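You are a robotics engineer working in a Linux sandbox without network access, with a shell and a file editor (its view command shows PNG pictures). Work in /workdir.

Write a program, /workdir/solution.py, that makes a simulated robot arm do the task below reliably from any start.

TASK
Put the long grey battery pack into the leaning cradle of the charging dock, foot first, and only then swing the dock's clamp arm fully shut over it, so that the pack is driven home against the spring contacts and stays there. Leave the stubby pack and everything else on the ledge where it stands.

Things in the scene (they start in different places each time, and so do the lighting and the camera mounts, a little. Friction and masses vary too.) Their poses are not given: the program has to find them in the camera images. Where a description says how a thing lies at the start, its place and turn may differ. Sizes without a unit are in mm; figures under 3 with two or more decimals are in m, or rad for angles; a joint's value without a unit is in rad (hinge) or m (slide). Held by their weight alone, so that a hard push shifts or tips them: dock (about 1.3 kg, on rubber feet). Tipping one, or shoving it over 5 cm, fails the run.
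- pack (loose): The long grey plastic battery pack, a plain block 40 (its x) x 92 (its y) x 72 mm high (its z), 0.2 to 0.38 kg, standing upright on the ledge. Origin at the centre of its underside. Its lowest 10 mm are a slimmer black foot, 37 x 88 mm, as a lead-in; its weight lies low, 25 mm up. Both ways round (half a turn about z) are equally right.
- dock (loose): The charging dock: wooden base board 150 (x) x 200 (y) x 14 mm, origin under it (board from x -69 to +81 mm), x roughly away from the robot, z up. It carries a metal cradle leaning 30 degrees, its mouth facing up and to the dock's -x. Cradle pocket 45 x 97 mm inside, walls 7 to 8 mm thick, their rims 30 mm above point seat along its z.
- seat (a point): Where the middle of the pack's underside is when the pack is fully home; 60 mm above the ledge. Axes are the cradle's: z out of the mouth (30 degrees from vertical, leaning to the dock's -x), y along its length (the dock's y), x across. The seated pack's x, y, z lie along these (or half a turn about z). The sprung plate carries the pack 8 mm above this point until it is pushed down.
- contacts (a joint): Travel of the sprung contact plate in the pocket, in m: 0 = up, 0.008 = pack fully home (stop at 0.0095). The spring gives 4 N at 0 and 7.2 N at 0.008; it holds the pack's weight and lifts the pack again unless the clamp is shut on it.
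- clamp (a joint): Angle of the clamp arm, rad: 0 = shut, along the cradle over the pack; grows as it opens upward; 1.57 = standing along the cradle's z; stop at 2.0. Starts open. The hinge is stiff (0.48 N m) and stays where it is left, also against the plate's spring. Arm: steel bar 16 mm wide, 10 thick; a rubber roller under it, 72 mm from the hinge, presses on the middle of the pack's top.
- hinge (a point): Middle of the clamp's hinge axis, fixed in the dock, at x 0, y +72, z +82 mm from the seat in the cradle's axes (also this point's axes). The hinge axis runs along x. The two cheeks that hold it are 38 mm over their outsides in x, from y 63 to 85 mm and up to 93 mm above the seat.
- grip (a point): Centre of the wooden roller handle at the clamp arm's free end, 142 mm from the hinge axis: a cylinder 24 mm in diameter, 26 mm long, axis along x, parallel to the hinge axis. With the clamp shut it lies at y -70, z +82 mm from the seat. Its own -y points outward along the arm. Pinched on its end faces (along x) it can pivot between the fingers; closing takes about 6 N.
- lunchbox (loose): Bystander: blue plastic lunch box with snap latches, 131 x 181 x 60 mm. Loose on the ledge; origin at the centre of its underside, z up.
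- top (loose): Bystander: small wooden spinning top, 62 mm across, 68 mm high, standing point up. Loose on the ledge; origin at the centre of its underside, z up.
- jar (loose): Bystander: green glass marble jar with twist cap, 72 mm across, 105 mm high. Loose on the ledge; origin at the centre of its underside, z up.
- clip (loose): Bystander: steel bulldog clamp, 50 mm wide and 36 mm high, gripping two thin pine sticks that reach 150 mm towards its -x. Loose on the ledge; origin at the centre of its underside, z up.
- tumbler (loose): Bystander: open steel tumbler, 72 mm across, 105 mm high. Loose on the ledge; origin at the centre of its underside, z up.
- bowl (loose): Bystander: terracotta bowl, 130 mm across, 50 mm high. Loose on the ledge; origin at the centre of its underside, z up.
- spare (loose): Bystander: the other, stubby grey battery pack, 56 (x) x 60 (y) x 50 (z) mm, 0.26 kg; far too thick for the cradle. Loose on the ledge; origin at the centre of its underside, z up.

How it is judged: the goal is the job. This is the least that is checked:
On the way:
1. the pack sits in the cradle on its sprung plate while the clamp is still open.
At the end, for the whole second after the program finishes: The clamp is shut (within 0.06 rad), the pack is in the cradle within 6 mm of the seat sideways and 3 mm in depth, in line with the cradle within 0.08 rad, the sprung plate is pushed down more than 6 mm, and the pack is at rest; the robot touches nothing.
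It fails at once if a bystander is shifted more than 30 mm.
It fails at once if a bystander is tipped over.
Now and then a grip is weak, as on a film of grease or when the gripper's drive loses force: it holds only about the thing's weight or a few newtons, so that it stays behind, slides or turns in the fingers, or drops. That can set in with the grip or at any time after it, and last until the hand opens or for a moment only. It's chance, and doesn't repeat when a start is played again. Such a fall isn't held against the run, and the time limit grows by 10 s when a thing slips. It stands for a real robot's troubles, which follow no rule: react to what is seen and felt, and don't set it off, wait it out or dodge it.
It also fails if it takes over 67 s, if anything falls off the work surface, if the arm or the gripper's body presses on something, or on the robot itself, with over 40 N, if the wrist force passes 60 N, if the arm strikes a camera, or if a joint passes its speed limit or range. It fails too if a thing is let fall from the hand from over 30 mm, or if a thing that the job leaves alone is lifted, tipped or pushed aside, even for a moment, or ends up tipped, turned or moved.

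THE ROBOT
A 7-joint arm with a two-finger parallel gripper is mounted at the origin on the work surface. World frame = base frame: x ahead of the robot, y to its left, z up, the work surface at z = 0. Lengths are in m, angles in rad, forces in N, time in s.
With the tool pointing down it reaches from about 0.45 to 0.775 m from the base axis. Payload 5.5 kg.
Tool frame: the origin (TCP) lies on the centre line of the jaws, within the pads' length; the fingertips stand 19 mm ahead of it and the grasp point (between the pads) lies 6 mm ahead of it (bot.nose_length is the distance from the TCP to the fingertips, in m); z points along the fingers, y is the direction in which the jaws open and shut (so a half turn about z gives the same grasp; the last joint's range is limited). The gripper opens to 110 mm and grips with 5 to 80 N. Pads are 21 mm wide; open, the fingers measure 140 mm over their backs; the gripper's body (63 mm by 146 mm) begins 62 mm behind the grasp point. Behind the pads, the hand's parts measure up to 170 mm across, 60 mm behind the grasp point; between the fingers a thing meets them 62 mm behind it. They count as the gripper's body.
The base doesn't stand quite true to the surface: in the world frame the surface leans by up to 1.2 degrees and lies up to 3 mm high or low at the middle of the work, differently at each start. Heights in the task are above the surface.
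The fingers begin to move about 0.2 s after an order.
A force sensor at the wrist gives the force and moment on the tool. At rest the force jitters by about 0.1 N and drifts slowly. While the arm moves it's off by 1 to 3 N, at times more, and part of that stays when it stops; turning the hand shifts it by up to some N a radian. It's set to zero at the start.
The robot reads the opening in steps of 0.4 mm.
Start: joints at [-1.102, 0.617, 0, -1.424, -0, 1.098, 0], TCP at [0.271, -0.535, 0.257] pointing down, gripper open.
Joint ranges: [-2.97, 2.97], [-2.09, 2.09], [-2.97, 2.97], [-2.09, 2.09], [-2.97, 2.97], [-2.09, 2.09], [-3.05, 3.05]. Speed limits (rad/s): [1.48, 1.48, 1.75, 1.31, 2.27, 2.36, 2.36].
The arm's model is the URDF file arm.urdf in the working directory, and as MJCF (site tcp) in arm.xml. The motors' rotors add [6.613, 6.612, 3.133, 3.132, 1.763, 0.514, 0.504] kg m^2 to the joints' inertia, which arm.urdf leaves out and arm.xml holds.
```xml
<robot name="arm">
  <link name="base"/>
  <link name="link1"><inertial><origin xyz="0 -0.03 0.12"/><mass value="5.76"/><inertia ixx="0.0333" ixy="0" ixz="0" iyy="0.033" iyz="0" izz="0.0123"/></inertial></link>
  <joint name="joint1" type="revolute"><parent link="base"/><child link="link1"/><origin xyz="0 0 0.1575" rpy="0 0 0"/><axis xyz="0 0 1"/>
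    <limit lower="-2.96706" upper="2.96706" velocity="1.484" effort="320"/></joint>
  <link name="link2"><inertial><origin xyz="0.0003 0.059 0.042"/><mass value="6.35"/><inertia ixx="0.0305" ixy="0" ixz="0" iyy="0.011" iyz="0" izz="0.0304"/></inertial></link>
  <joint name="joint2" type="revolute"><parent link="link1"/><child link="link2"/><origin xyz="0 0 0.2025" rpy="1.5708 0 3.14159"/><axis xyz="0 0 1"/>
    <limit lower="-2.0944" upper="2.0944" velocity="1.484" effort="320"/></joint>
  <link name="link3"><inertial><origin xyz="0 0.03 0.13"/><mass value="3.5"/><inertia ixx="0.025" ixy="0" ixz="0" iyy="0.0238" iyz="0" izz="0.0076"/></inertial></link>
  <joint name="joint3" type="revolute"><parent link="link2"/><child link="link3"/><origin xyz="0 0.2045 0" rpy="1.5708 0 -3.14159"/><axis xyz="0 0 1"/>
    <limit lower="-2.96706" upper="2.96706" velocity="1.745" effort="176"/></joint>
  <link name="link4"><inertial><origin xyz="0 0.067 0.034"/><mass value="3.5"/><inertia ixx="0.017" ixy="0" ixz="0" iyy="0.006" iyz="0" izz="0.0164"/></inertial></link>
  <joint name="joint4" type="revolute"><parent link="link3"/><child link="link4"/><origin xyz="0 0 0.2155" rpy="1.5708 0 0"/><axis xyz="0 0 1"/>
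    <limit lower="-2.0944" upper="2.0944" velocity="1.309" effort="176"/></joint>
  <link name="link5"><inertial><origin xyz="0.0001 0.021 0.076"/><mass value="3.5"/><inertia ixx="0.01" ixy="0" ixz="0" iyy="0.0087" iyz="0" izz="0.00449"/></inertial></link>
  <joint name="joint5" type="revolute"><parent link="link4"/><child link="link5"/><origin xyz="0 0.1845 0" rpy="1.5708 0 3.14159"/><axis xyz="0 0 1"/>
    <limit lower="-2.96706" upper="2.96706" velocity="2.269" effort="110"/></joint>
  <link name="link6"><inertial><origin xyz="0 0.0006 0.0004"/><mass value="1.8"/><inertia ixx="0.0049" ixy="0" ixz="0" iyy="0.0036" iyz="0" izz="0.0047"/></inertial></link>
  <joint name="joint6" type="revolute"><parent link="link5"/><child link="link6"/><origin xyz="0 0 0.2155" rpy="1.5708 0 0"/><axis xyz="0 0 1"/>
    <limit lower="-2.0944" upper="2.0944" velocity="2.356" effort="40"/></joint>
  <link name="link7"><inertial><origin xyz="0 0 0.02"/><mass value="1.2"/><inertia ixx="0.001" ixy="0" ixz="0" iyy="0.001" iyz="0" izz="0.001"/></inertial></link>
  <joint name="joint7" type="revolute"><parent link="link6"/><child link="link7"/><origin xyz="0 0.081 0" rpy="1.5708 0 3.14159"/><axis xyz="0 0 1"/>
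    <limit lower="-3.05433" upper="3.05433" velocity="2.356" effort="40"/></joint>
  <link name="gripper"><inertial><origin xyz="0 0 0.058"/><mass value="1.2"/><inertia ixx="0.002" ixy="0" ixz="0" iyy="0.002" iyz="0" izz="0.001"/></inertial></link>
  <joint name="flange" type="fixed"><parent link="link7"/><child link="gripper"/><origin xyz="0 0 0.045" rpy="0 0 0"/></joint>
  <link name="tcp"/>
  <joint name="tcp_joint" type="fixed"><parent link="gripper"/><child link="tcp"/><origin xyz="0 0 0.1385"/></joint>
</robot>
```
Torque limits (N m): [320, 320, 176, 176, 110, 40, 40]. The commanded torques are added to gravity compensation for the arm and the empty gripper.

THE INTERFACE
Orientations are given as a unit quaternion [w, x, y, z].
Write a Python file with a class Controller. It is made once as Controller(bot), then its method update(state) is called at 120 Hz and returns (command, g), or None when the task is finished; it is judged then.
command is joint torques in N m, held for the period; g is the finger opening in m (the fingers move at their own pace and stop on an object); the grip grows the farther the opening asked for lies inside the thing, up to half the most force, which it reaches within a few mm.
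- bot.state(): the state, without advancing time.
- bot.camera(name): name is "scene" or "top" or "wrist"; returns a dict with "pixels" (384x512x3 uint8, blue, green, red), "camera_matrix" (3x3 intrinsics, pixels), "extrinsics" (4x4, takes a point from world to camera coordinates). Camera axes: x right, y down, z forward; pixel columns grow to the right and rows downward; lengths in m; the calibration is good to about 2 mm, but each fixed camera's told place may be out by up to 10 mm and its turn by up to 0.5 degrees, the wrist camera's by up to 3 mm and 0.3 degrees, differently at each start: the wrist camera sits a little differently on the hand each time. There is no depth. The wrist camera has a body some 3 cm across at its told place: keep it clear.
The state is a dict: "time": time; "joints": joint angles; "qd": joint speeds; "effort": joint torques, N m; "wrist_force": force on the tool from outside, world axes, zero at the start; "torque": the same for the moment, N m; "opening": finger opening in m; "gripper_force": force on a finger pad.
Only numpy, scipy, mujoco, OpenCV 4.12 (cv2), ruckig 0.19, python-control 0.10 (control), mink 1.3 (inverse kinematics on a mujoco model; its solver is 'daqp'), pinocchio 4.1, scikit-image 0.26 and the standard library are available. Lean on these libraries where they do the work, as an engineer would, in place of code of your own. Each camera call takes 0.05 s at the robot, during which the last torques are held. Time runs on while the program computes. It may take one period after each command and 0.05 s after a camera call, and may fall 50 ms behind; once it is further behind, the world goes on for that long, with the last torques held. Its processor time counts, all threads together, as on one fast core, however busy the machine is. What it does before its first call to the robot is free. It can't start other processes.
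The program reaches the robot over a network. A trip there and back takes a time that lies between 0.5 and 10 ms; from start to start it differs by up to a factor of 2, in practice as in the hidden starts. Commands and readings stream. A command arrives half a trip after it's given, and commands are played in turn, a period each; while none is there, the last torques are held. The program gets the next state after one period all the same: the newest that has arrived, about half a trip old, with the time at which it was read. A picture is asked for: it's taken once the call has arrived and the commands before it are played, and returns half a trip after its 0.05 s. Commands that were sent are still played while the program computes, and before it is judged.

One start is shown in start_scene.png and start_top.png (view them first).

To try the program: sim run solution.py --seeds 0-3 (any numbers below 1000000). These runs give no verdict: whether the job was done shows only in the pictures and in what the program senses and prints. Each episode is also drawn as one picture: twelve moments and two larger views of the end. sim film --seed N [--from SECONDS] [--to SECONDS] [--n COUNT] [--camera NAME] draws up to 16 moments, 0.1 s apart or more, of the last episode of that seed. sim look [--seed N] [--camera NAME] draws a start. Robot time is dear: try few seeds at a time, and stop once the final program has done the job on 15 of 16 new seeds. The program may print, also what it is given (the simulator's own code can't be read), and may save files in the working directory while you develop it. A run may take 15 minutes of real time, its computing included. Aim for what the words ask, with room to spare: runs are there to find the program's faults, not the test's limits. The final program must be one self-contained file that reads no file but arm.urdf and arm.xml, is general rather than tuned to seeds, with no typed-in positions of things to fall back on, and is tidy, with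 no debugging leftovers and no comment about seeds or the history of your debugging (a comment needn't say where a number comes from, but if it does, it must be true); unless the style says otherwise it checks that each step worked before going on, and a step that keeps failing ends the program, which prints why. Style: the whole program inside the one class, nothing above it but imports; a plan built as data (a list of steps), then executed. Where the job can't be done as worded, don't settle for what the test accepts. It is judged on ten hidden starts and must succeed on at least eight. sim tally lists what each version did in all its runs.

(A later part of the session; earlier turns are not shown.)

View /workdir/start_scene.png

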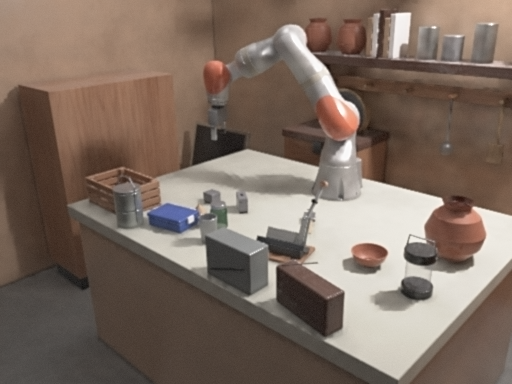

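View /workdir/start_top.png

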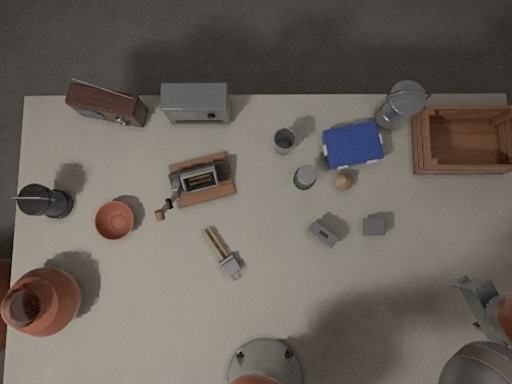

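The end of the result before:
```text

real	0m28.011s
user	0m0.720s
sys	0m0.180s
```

```bash
cd /workdir; python -c "
import cv2,numpy as np,pickle
S,L=pickle.load(open('data/p1.pkl','rb')); L=np.array(L)
W=[cv2.resize(s['pixels'],None,fx=2,fy=2,interpolation=cv2.INTER_CUBIC) for s in S if s['name']=='wrist']
cv2.imwrite('m.png',np.vstack([np.hstack(W[1:3]),np.hstack(W[3:5])]))
cv2.imwrite('m2.png',np.vstack([np.hstack(W[5:7]),np.hstack(W[8:10])]))
import matplotlib.pyplot as P
f,a=P.subplots(5,figsize=(16,14)); t=L[:,0]
a[0].plot(t,L[:,8:15]);a[1].plot(t,L[:,29:36]);a[2].plot(t,L[:,36:39]);a[3].plot(t,L[:,39:42]);a[4].plot(t,L[:,42]);a[0].legend(range(1,8));P.tight_layout();P.savefig('m3.png')
I=[cv2.imread(f'looks/top_{i}.png')[90:310,110:420] for i in range(7,37)]
cv2.imwrite('m4.png',np.vstack([np.hstack(I[i:i+6]) for i in range(0,30,6)]))
"
```

View /workdir/m.png

View /workdir/m2.png

View /workdir/m3.png

View /workdir/m4.png

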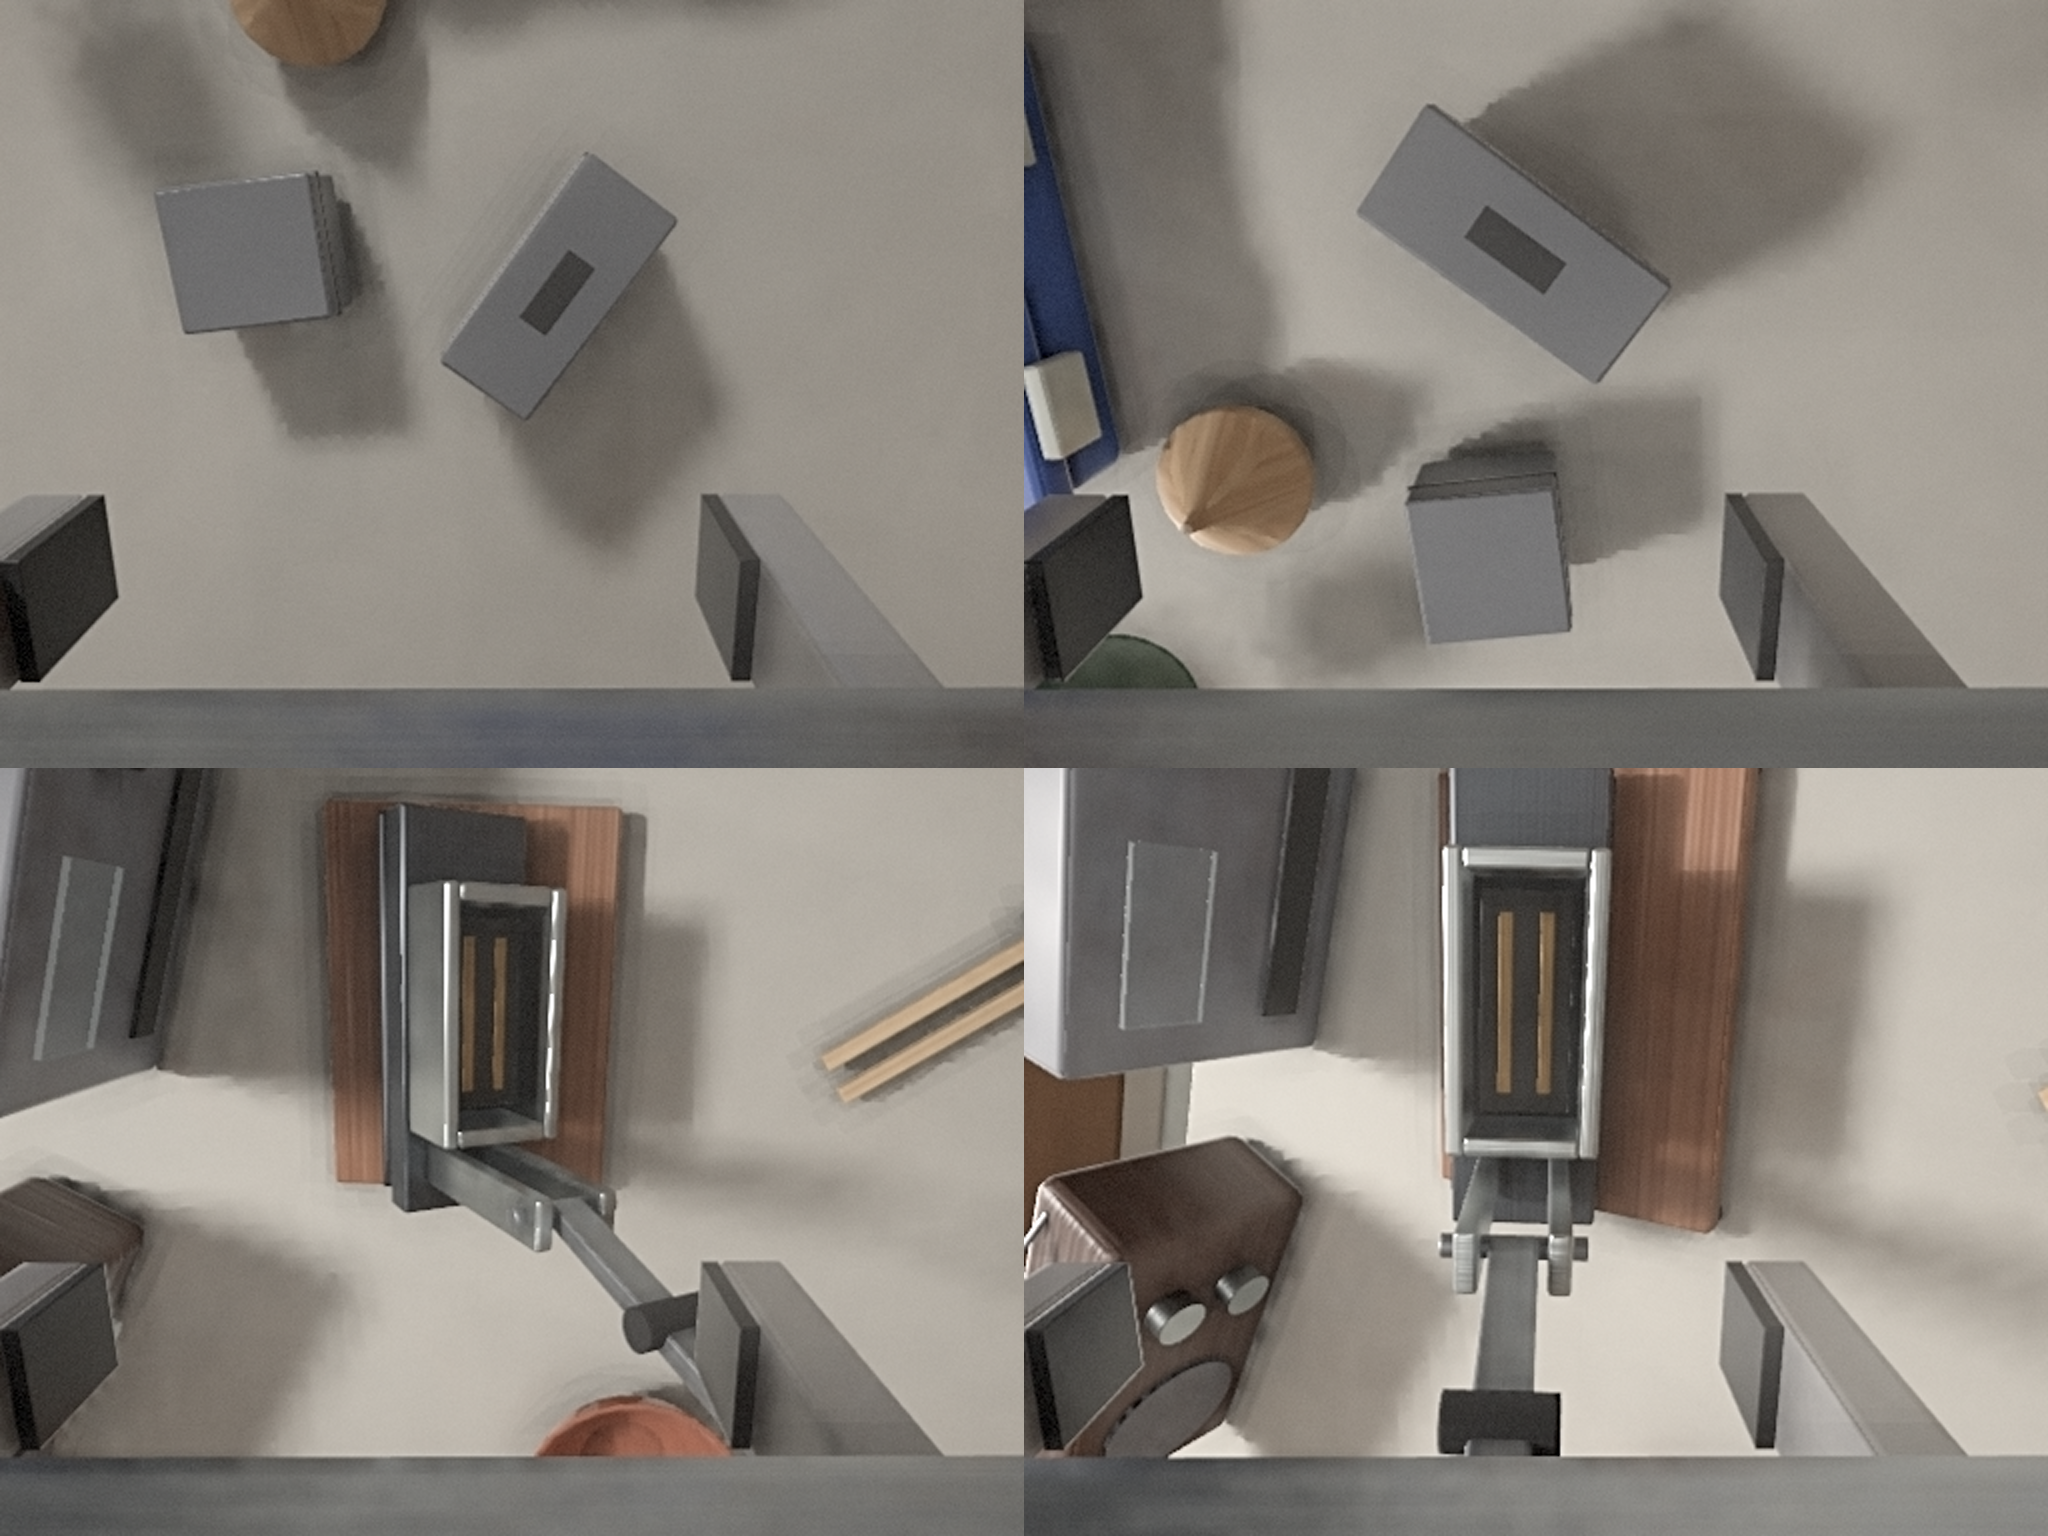

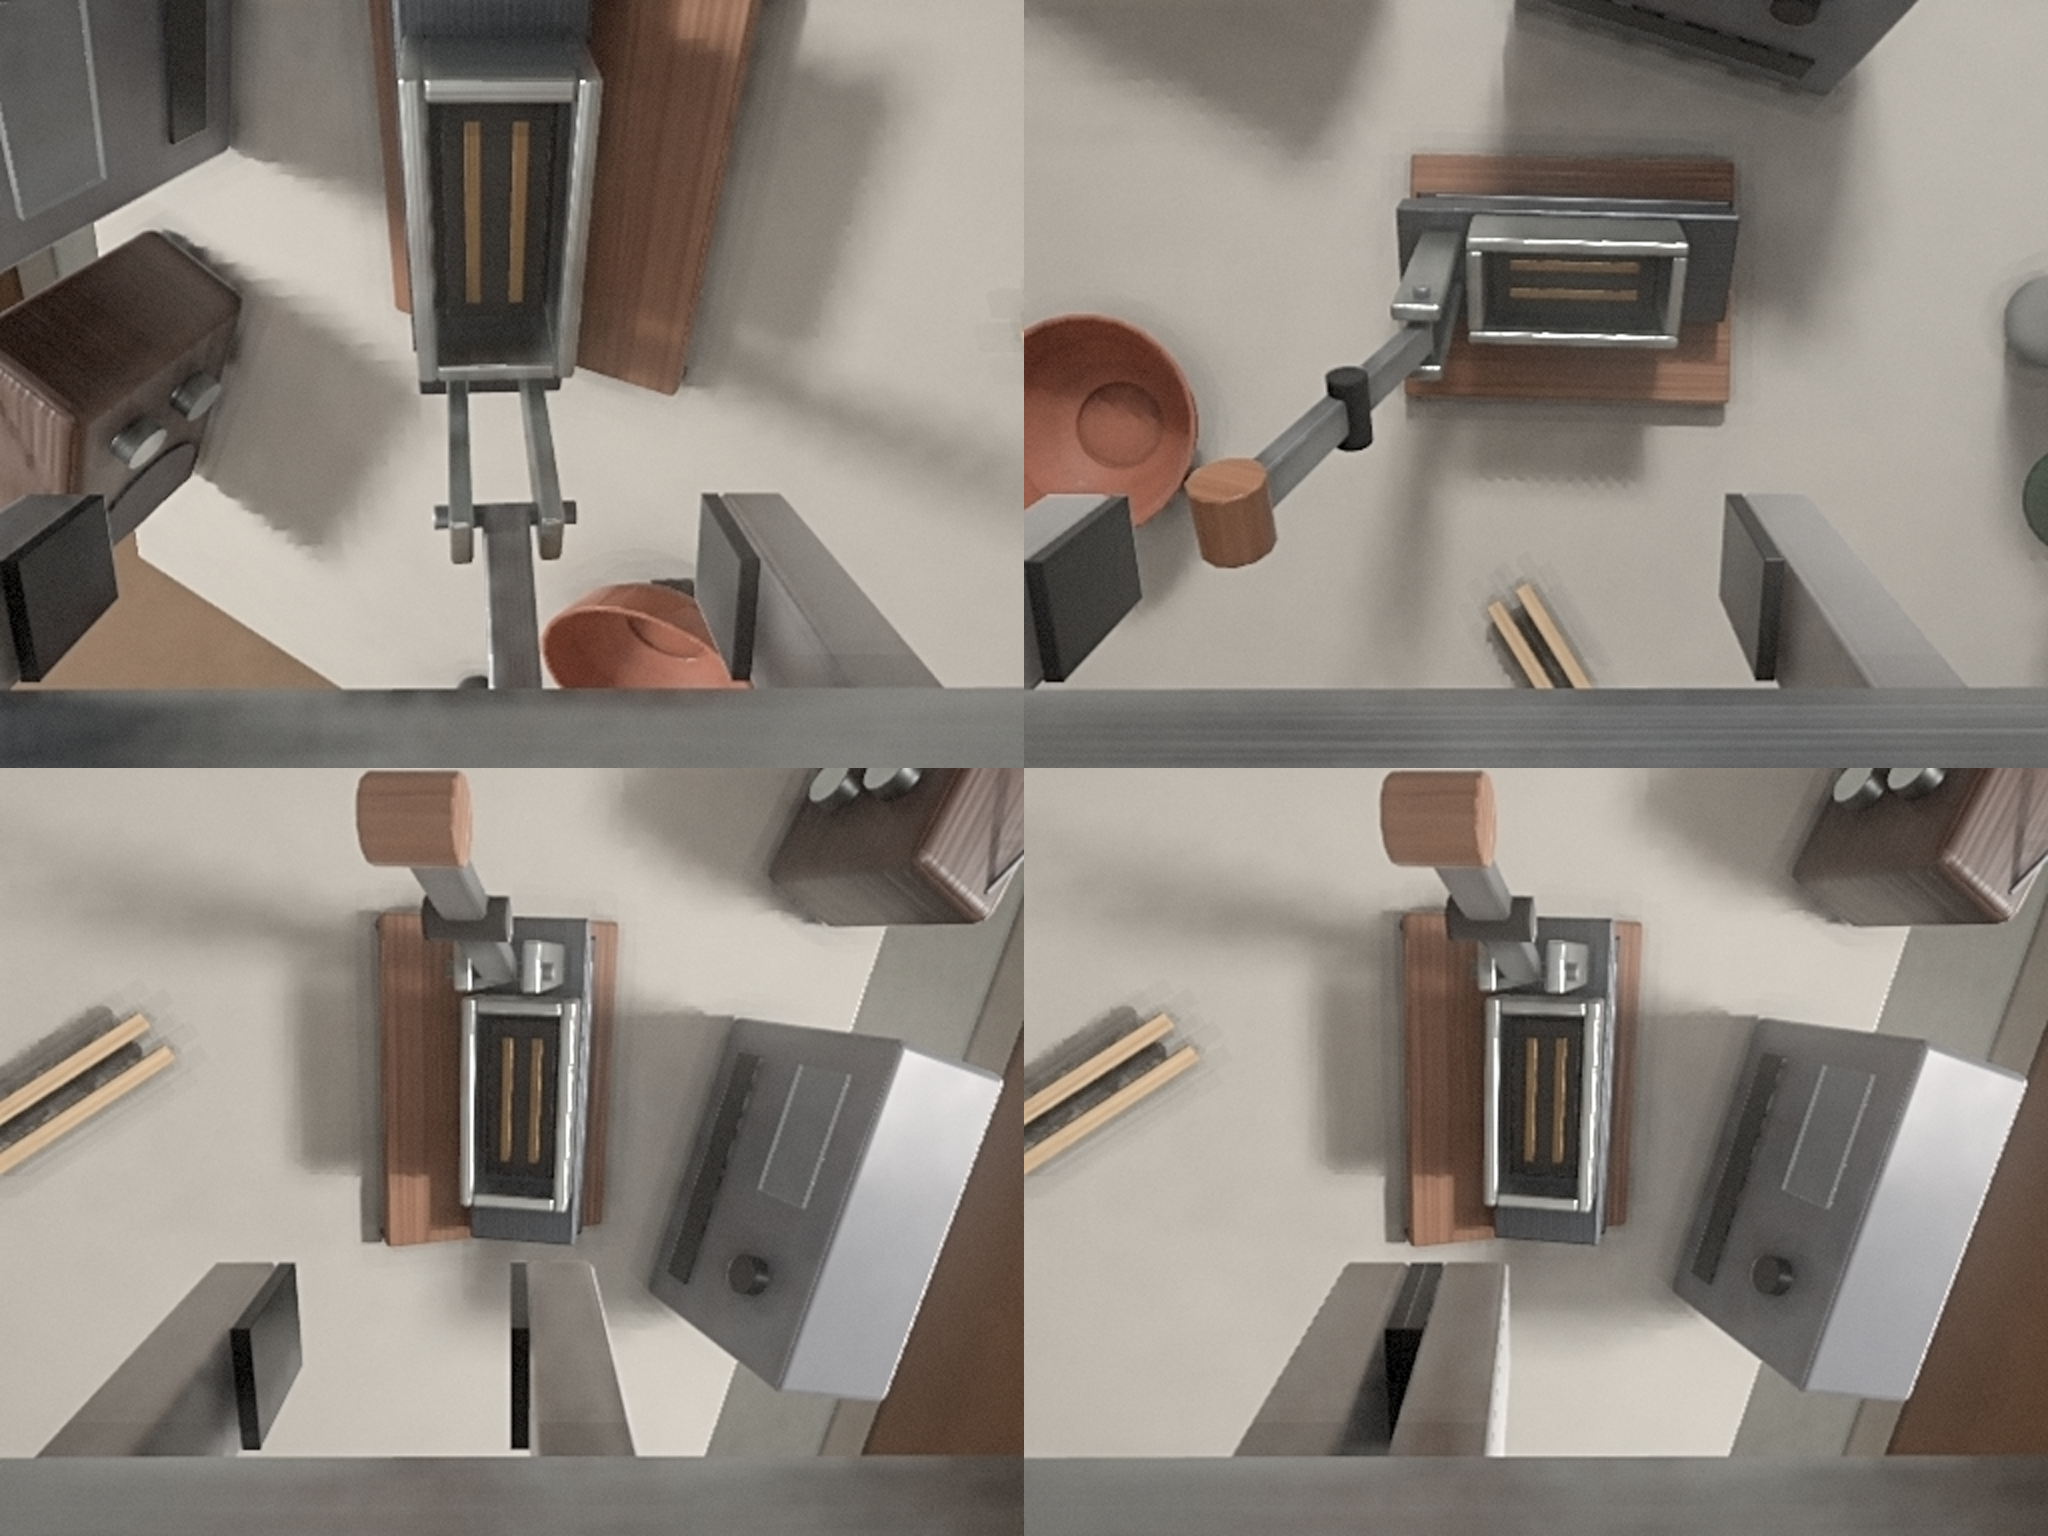

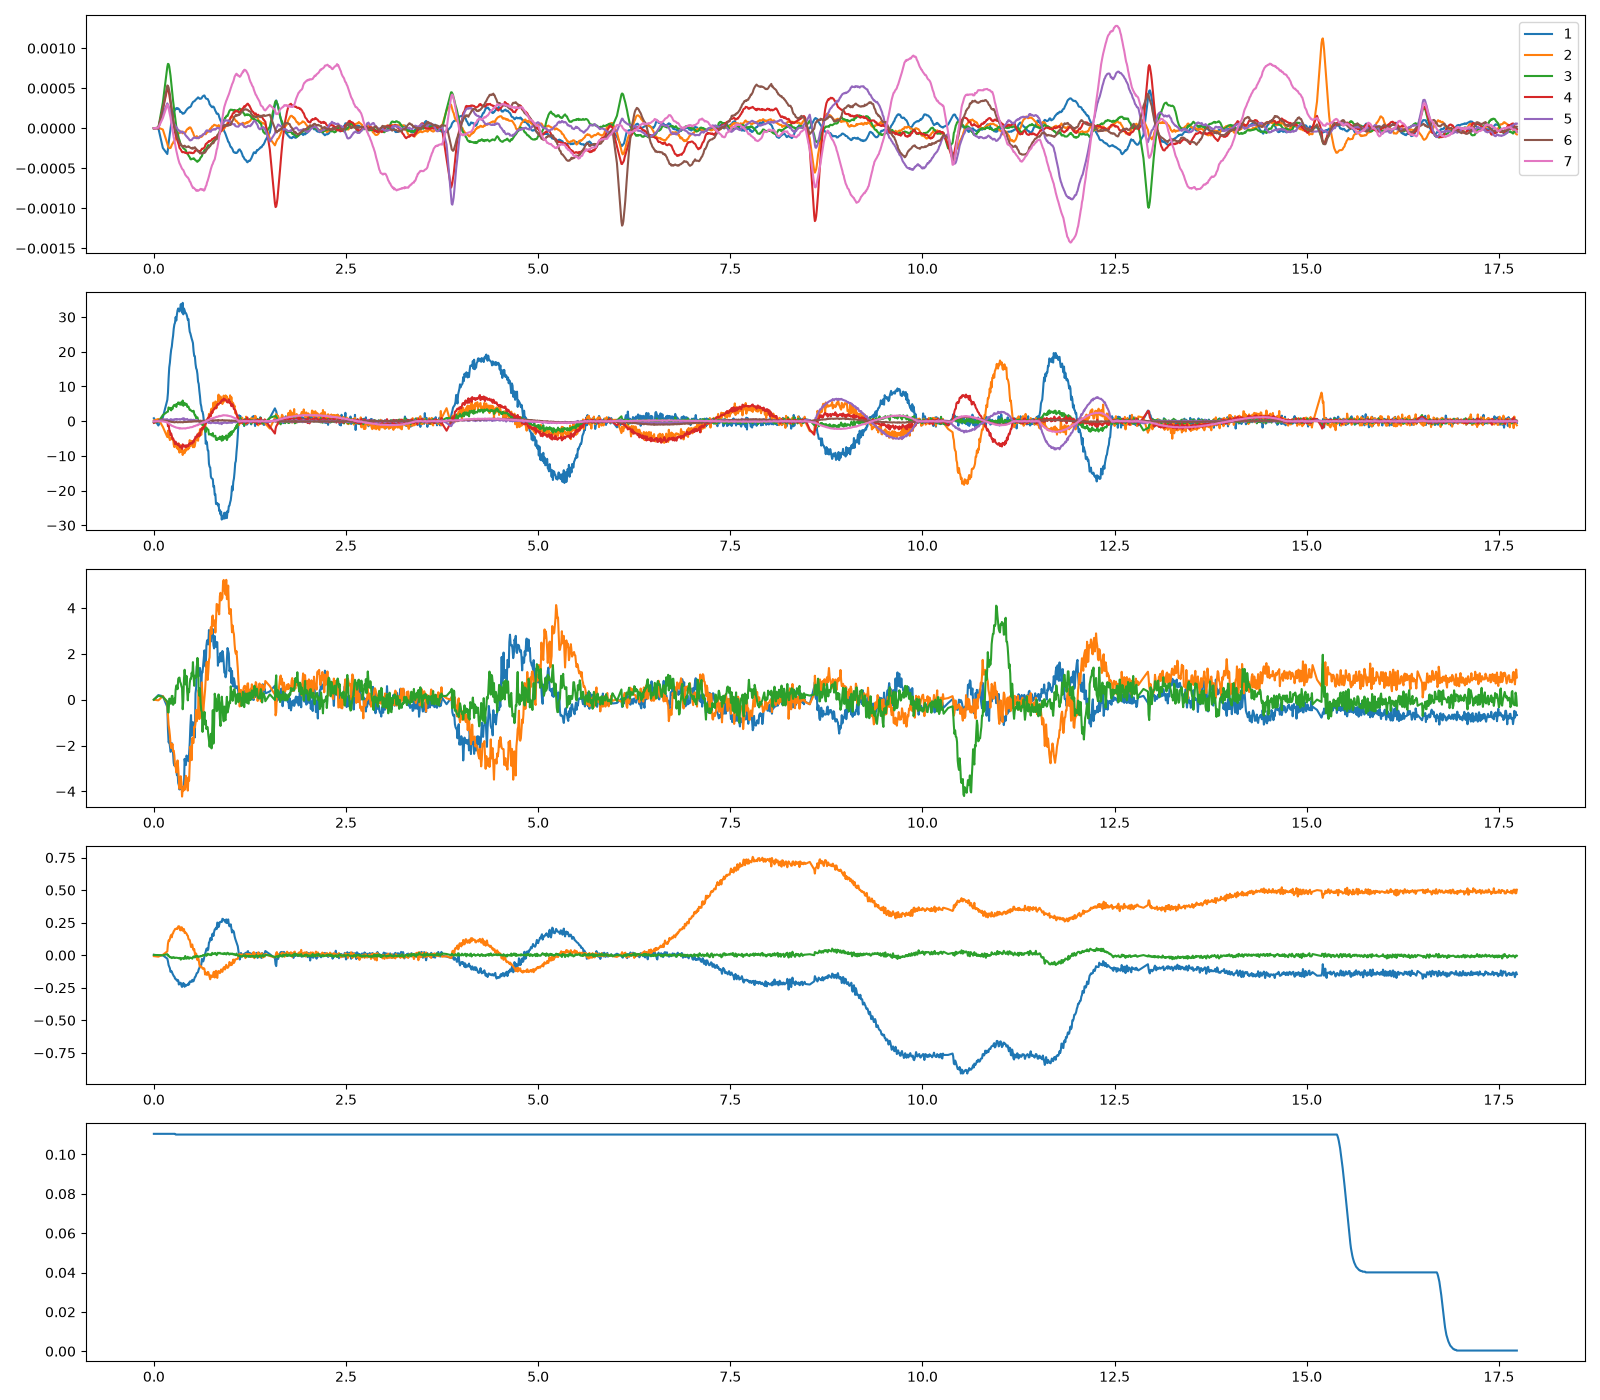

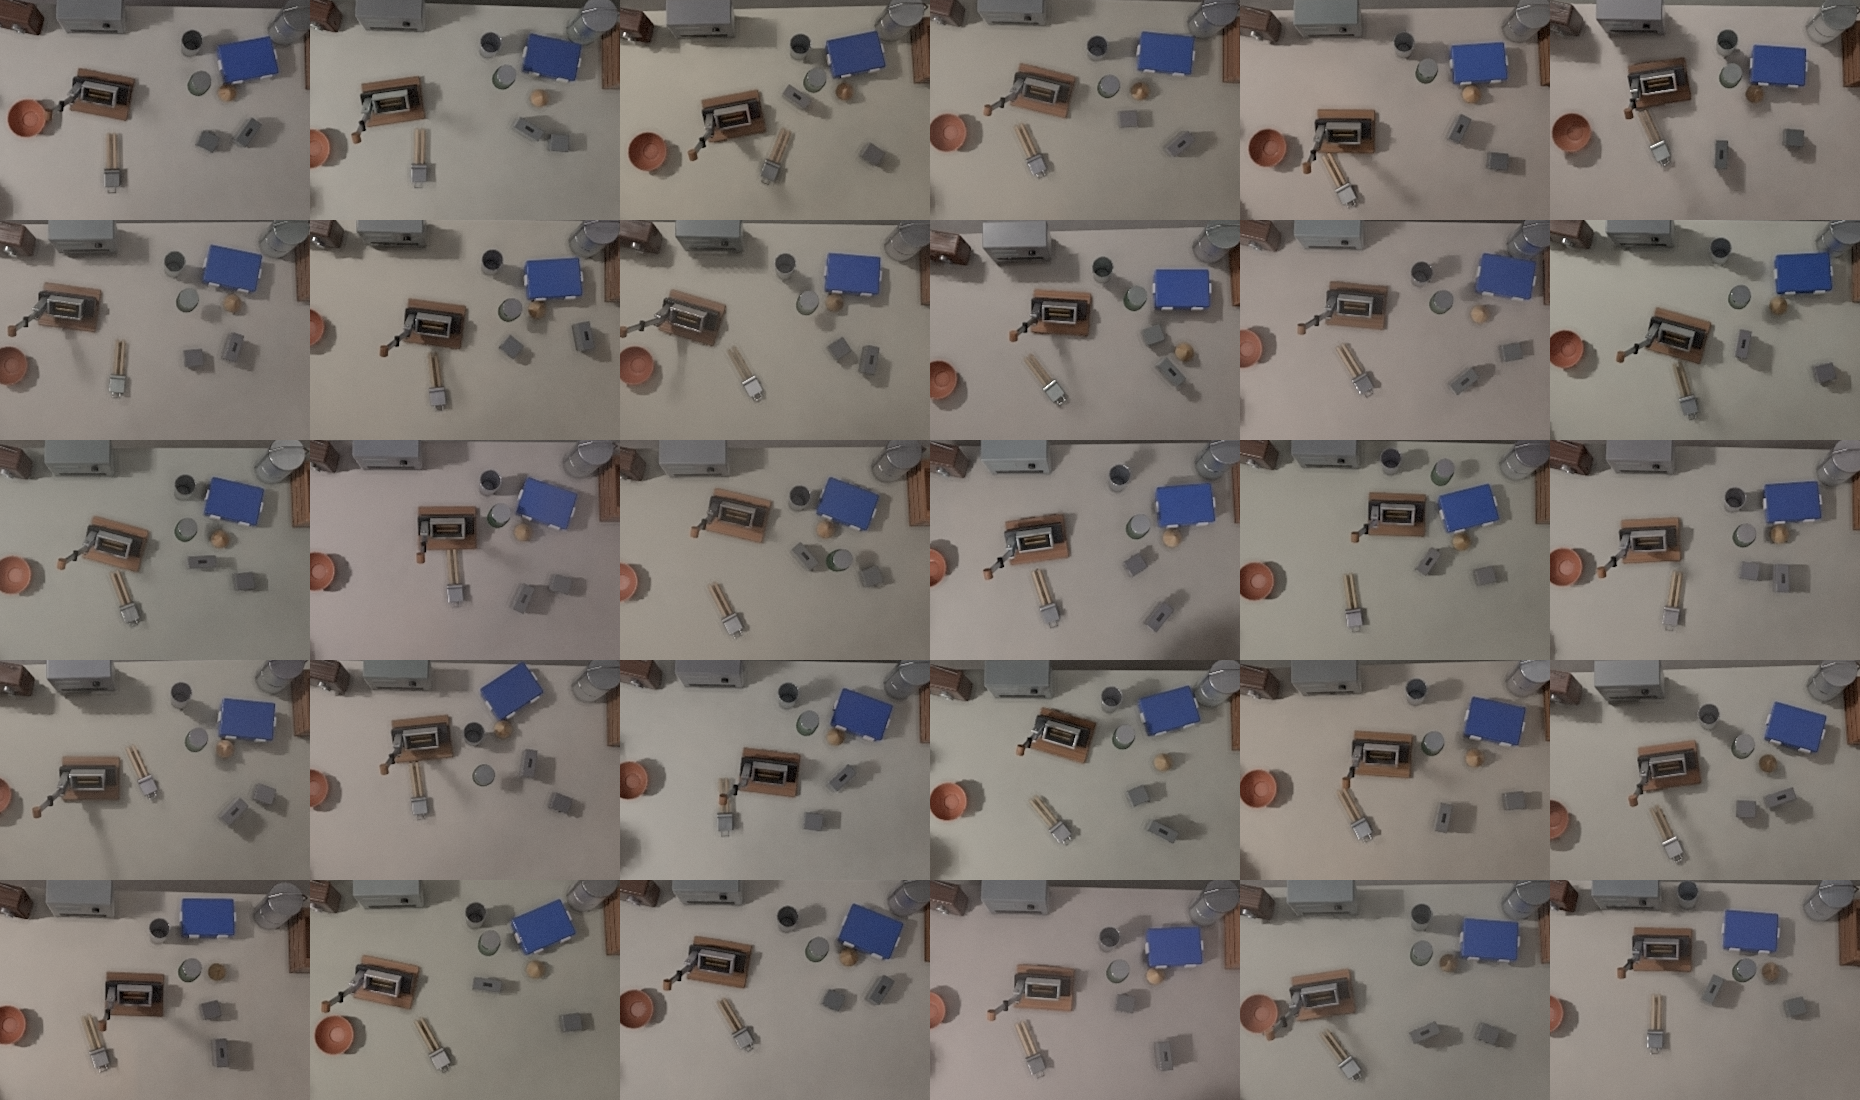

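```bash
cd /workdir; cat > dev/meas.py <<'E'
import cv2,numpy as np,pickle
from scipy.optimize import least_squares
from scipy.spatial.transform import Rotation as Ro
from scipy.ndimage import map_coordinates
np.set_printoptions(precision=2,suppress=True,linewidth=150)
S,L=pickle.load(open('data/p1.pkl','rb')); W=[s for s in S if s['name']=='wrist']
def P(t=(0,0,0),r=(0,0,0)):
    T=np.eye(4);T[:3,:3]=Ro.from_rotvec(r).as_matrix();T[:3,3]=t;return T
for w in W: print((np.linalg.inv(w['T'])@np.linalg.inv(w['extrinsics']))[:3,3]*1e3, w['open'])
def bp(c,u,v,z):
    C=np.linalg.inv(c['extrinsics']); r=C[:3,:3]@np.linalg.solve(c['camera_matrix'],[u/2,v/2,1]); return C[:3,3]+r*(z-C[2,3])/r[2]
B=np.array([bp(W[6],u-1024,v,.014) for u,v in [(1413,155),(1732,162),(1728,403),(1406,396)]]); print(B*1e3)
d=B[0]-B[3]+B[1]-B[2]; D0=P(B.mean(0),(0,0,np.arctan2(d[1],d[0])))@P((-.006,0,-.014))
B=np.array([bp(W[1],u,v,.072) for u,v in [(587,153),(677,220),(525,419),(442,362)]]); d=B[0]-B[1]+B[3]-B[2]; K0=P(B.mean(0)-[0,0,.072],(0,0,np.arctan2(d[1],d[0])))
g=dict(sx=0,s1=6.5,s2=11.5,sl=38,sz=8.5,lx=6,ly=15,px=20,py=46,padx=10.5,tip=19,back=-9,pt=4,pin=0,k1=0,f=0,cx=0,cy=0,ch=19,ang=1.85,aw=8,ax=0,ro=30,ry=56)
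sig=dict(sx=20,s1=5,s2=5,sl=5,sz=5,lx=5,ly=5,px=2,py=2,padx=1,tip=1,back=5,pt=3,pin=1,k1=.1,f=.02,cx=1,cy=1,ch=2,ang=1,aw=2,ax=5,ro=3,ry=3)
def rect(x0,x1,y0,y1,z): c=[(x0,y0,z),(x1,y0,z),(x1,y1,z),(x0,y1,z)]; return [(c[i],c[(i+1)%4]) for i in range(4)]
def model(x):
    G=type('G',(),dict(zip(g,x[18:]))); D=D0@P(x[:3]/1e3,x[3:6]/57.3); K=K0@P(x[6:9]/1e3,x[9:12]/57.3); M=P(x[12:15]/1e3,x[15:18]/57.3); C=D@P((G.sx/1e3,0,.06),(0,-np.pi/6,0)); out=[]
    A=C@P((G.ax/1e3,.072,.082),(-G.ang,0,0))
    for i,w in enumerate(W):
        E=[]
        if i in(1,2): E+=[(K,e) for e in rect(-G.px,G.px,-G.py,G.py,72)+rect(-G.lx,G.lx,-G.ly,G.ly,72)]
        if 3<=i<=7:
            E+=[(C,e) for e in rect(-G.s2,-G.s1,-G.sl,G.sl,G.sz)+(rect(G.s1,G.s2,-G.sl,G.sl,G.sz) if i!=3 else [])]
            z=14 if i in(3,) else 2
            if i in (3,6,7): E+=[(D,((81,-100,14),(81,100,14))),(D,((-69,-100,14),(-25,-100,14))),(D,((60,-100,14),(81,-100,14))),(D,((60,100,14),(81,100,14)))]
            if i in (4,5,7): E+=[(D,((-69,100,14),(-35,100,14)))]
            if i in (3,6): E+=[(D,((-69,-100,14),(-69,70,14)))]
            if i in (4,5): E+=[(A,((s*G.aw,-15,-5),(s*G.aw,-45,-5))) for s in(1,-1)]
        o=w['open']*500+G.pin
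        if i in(0,1,8):
          for s in(1,-1): E+=[(w['T'],e) for e in [((-G.padx,s*o,G.tip),(G.padx,s*o,G.tip)),((-G.padx,s*o,G.tip),(-G.padx,s*(o+3),G.tip)),((G.padx,s*o,G.tip),(G.padx,s*o,G.back)),((G.padx,s*o,G.back),(G.padx,s*(o+2),G.back))]]
        u=np.linspace(.1,.9,10)[:,None]; p=np.concatenate([((np.array(a)*(1-u)+np.array(b)*u)/1e3)@T[:3,:3].T+T[:3,3] for T,(a,b) in E]) if E else np.zeros((0,3))
        X=M@w['extrinsics']; p=p@X[:3,:3].T+X[:3,3]; p=p[:,:2]/p[:,2:]; p=p*(1+G.f+G.k1*(p**2).sum(1,keepdims=True)); k=w['camera_matrix']; out.append(p*k[0,0]+k[:2,2]+[G.cx,G.cy])
    return out
x0=np.r_[np.zeros(18),list(g.values())]; x=x0.copy(); sg=np.r_[20,20,10,1,1,10,20,20,10,1,1,10,2,2,2,.2,.2,.2,list(sig.values())]
for rad in (5,4,3,3,2,2,2):
    U=model(x); Q=[]
    for w,u in zip(W,U):
        e=u.reshape(-1,10,2); t=np.repeat(e[:,-1]-e[:,0],10,0); n=t[:,::-1]*[1,-1]/np.linalg.norm(t,axis=1,keepdims=True)
        s=np.arange(-rad,rad+.01,.1); im=cv2.GaussianBlur(w['pixels'].astype('f4'),(0,0),.7)
        f=lambda o: np.stack([map_coordinates(im[...,c],(u[:,None]+n[:,None]*(s+o)[None,:,None]).transpose(2,0,1)[::-1],order=3) for c in range(3)],-1)
        gr=np.linalg.norm(f(.5)-f(-.5),axis=-1); Q.append((u+n*s[gr.argmax(1)][:,None],n))
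    res=lambda x: np.concatenate([((u-q)*n).sum(1) for u,(q,n) in zip(model(x),Q)]+[.3*(x-x0)/sg])
    r=least_squares(res,x,loss='soft_l1',f_scale=.3,max_nfev=15,x_scale=sg); x=r.x; print(rad,np.median(abs(r.fun)))
print(x[:6],x[6:12],x[12:18],dict(zip(g,x[18:].round(3).tolist())),D0,sep='\n')
O=[]
for w,u in zip(W,model(x)):
    im=cv2.resize(w['pixels'],None,fx=2,fy=2,interpolation=cv2.INTER_CUBIC)
    for p in u: cv2.circle(im,tuple(np.round((p*2+.5)*8).astype(int).tolist()),10,(0,255,0),-1,cv2.LINE_AA,3)
    O.append(im)
cv2.imwrite('m.png',np.vstack([np.hstack([O[1],O[4]]),np.hstack([O[6],O[7]])]))
L=np.array(L)
E
python dev/meas.py
```

View /workdir/m.png

```text
[ -64.65  -18.18 -117.09] 0.110466
[ -64.65  -18.18 -117.1 ] 0.110105
[ -64.65  -18.18 -117.1 ] 0.110105
[ -64.65  -18.18 -117.1 ] 0.110105
[ -64.65  -18.18 -117.09] 0.110105
[ -64.64  -18.18 -117.09] 0.110105
[ -64.66  -18.17 -117.11] 0.110105
[ -64.65  -18.18 -117.09] 0.110105
[ -64.65  -18.18 -117.09] 0.040071
[ -64.65  -18.18 -117.09] 0.000361
[[723.35 352.88  14.  ]
 [775.97 166.34  14.  ]
 [635.25 125.88  14.  ]
 [582.13 314.13  14.  ]]
5 0.7112970564310035
4 0.6423362578192433
3 0.5448950111384072
3 0.4934828610044908
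2 0.44625562233705635
2 0.45315557275494833
2 0.47685577994174944
[ 2.44 -0.94 -2.66 -4.29  1.41 -1.85]
[ 2.5  -3.58  3.34 -0.09 -2.09 -0.94]
[ 0.53  1.12 -1.37  1.33  1.14 -0.14]
{'sx': -2.508, 's1': 8.359, 's2': 14.714, 'sl': 42.148, 'sz': -5.978, 'lx': 5.802, 'ly': 14.691, 'px': 18.76, 'py': 44.98, 'padx': 10.432, 'tip': 19.108, 'back': -7.65, 'pt': 4.0, 'pin': 1.357, 'k1': 0.012, 'f': -0.008, 'cx': -11.738, 'cy': 10.95, 'ch': 19.0, 'ang': 2.027, 'aw': 13.658, 'ax': -3.558, 'ro': 30.0, 'ry': 56.0}
[[ 0.96 -0.27  0.    0.67]
 [ 0.27  0.96  0.    0.24]
 [ 0.    0.    1.    0.  ]
 [ 0.    0.    0.    1.  ]]
```

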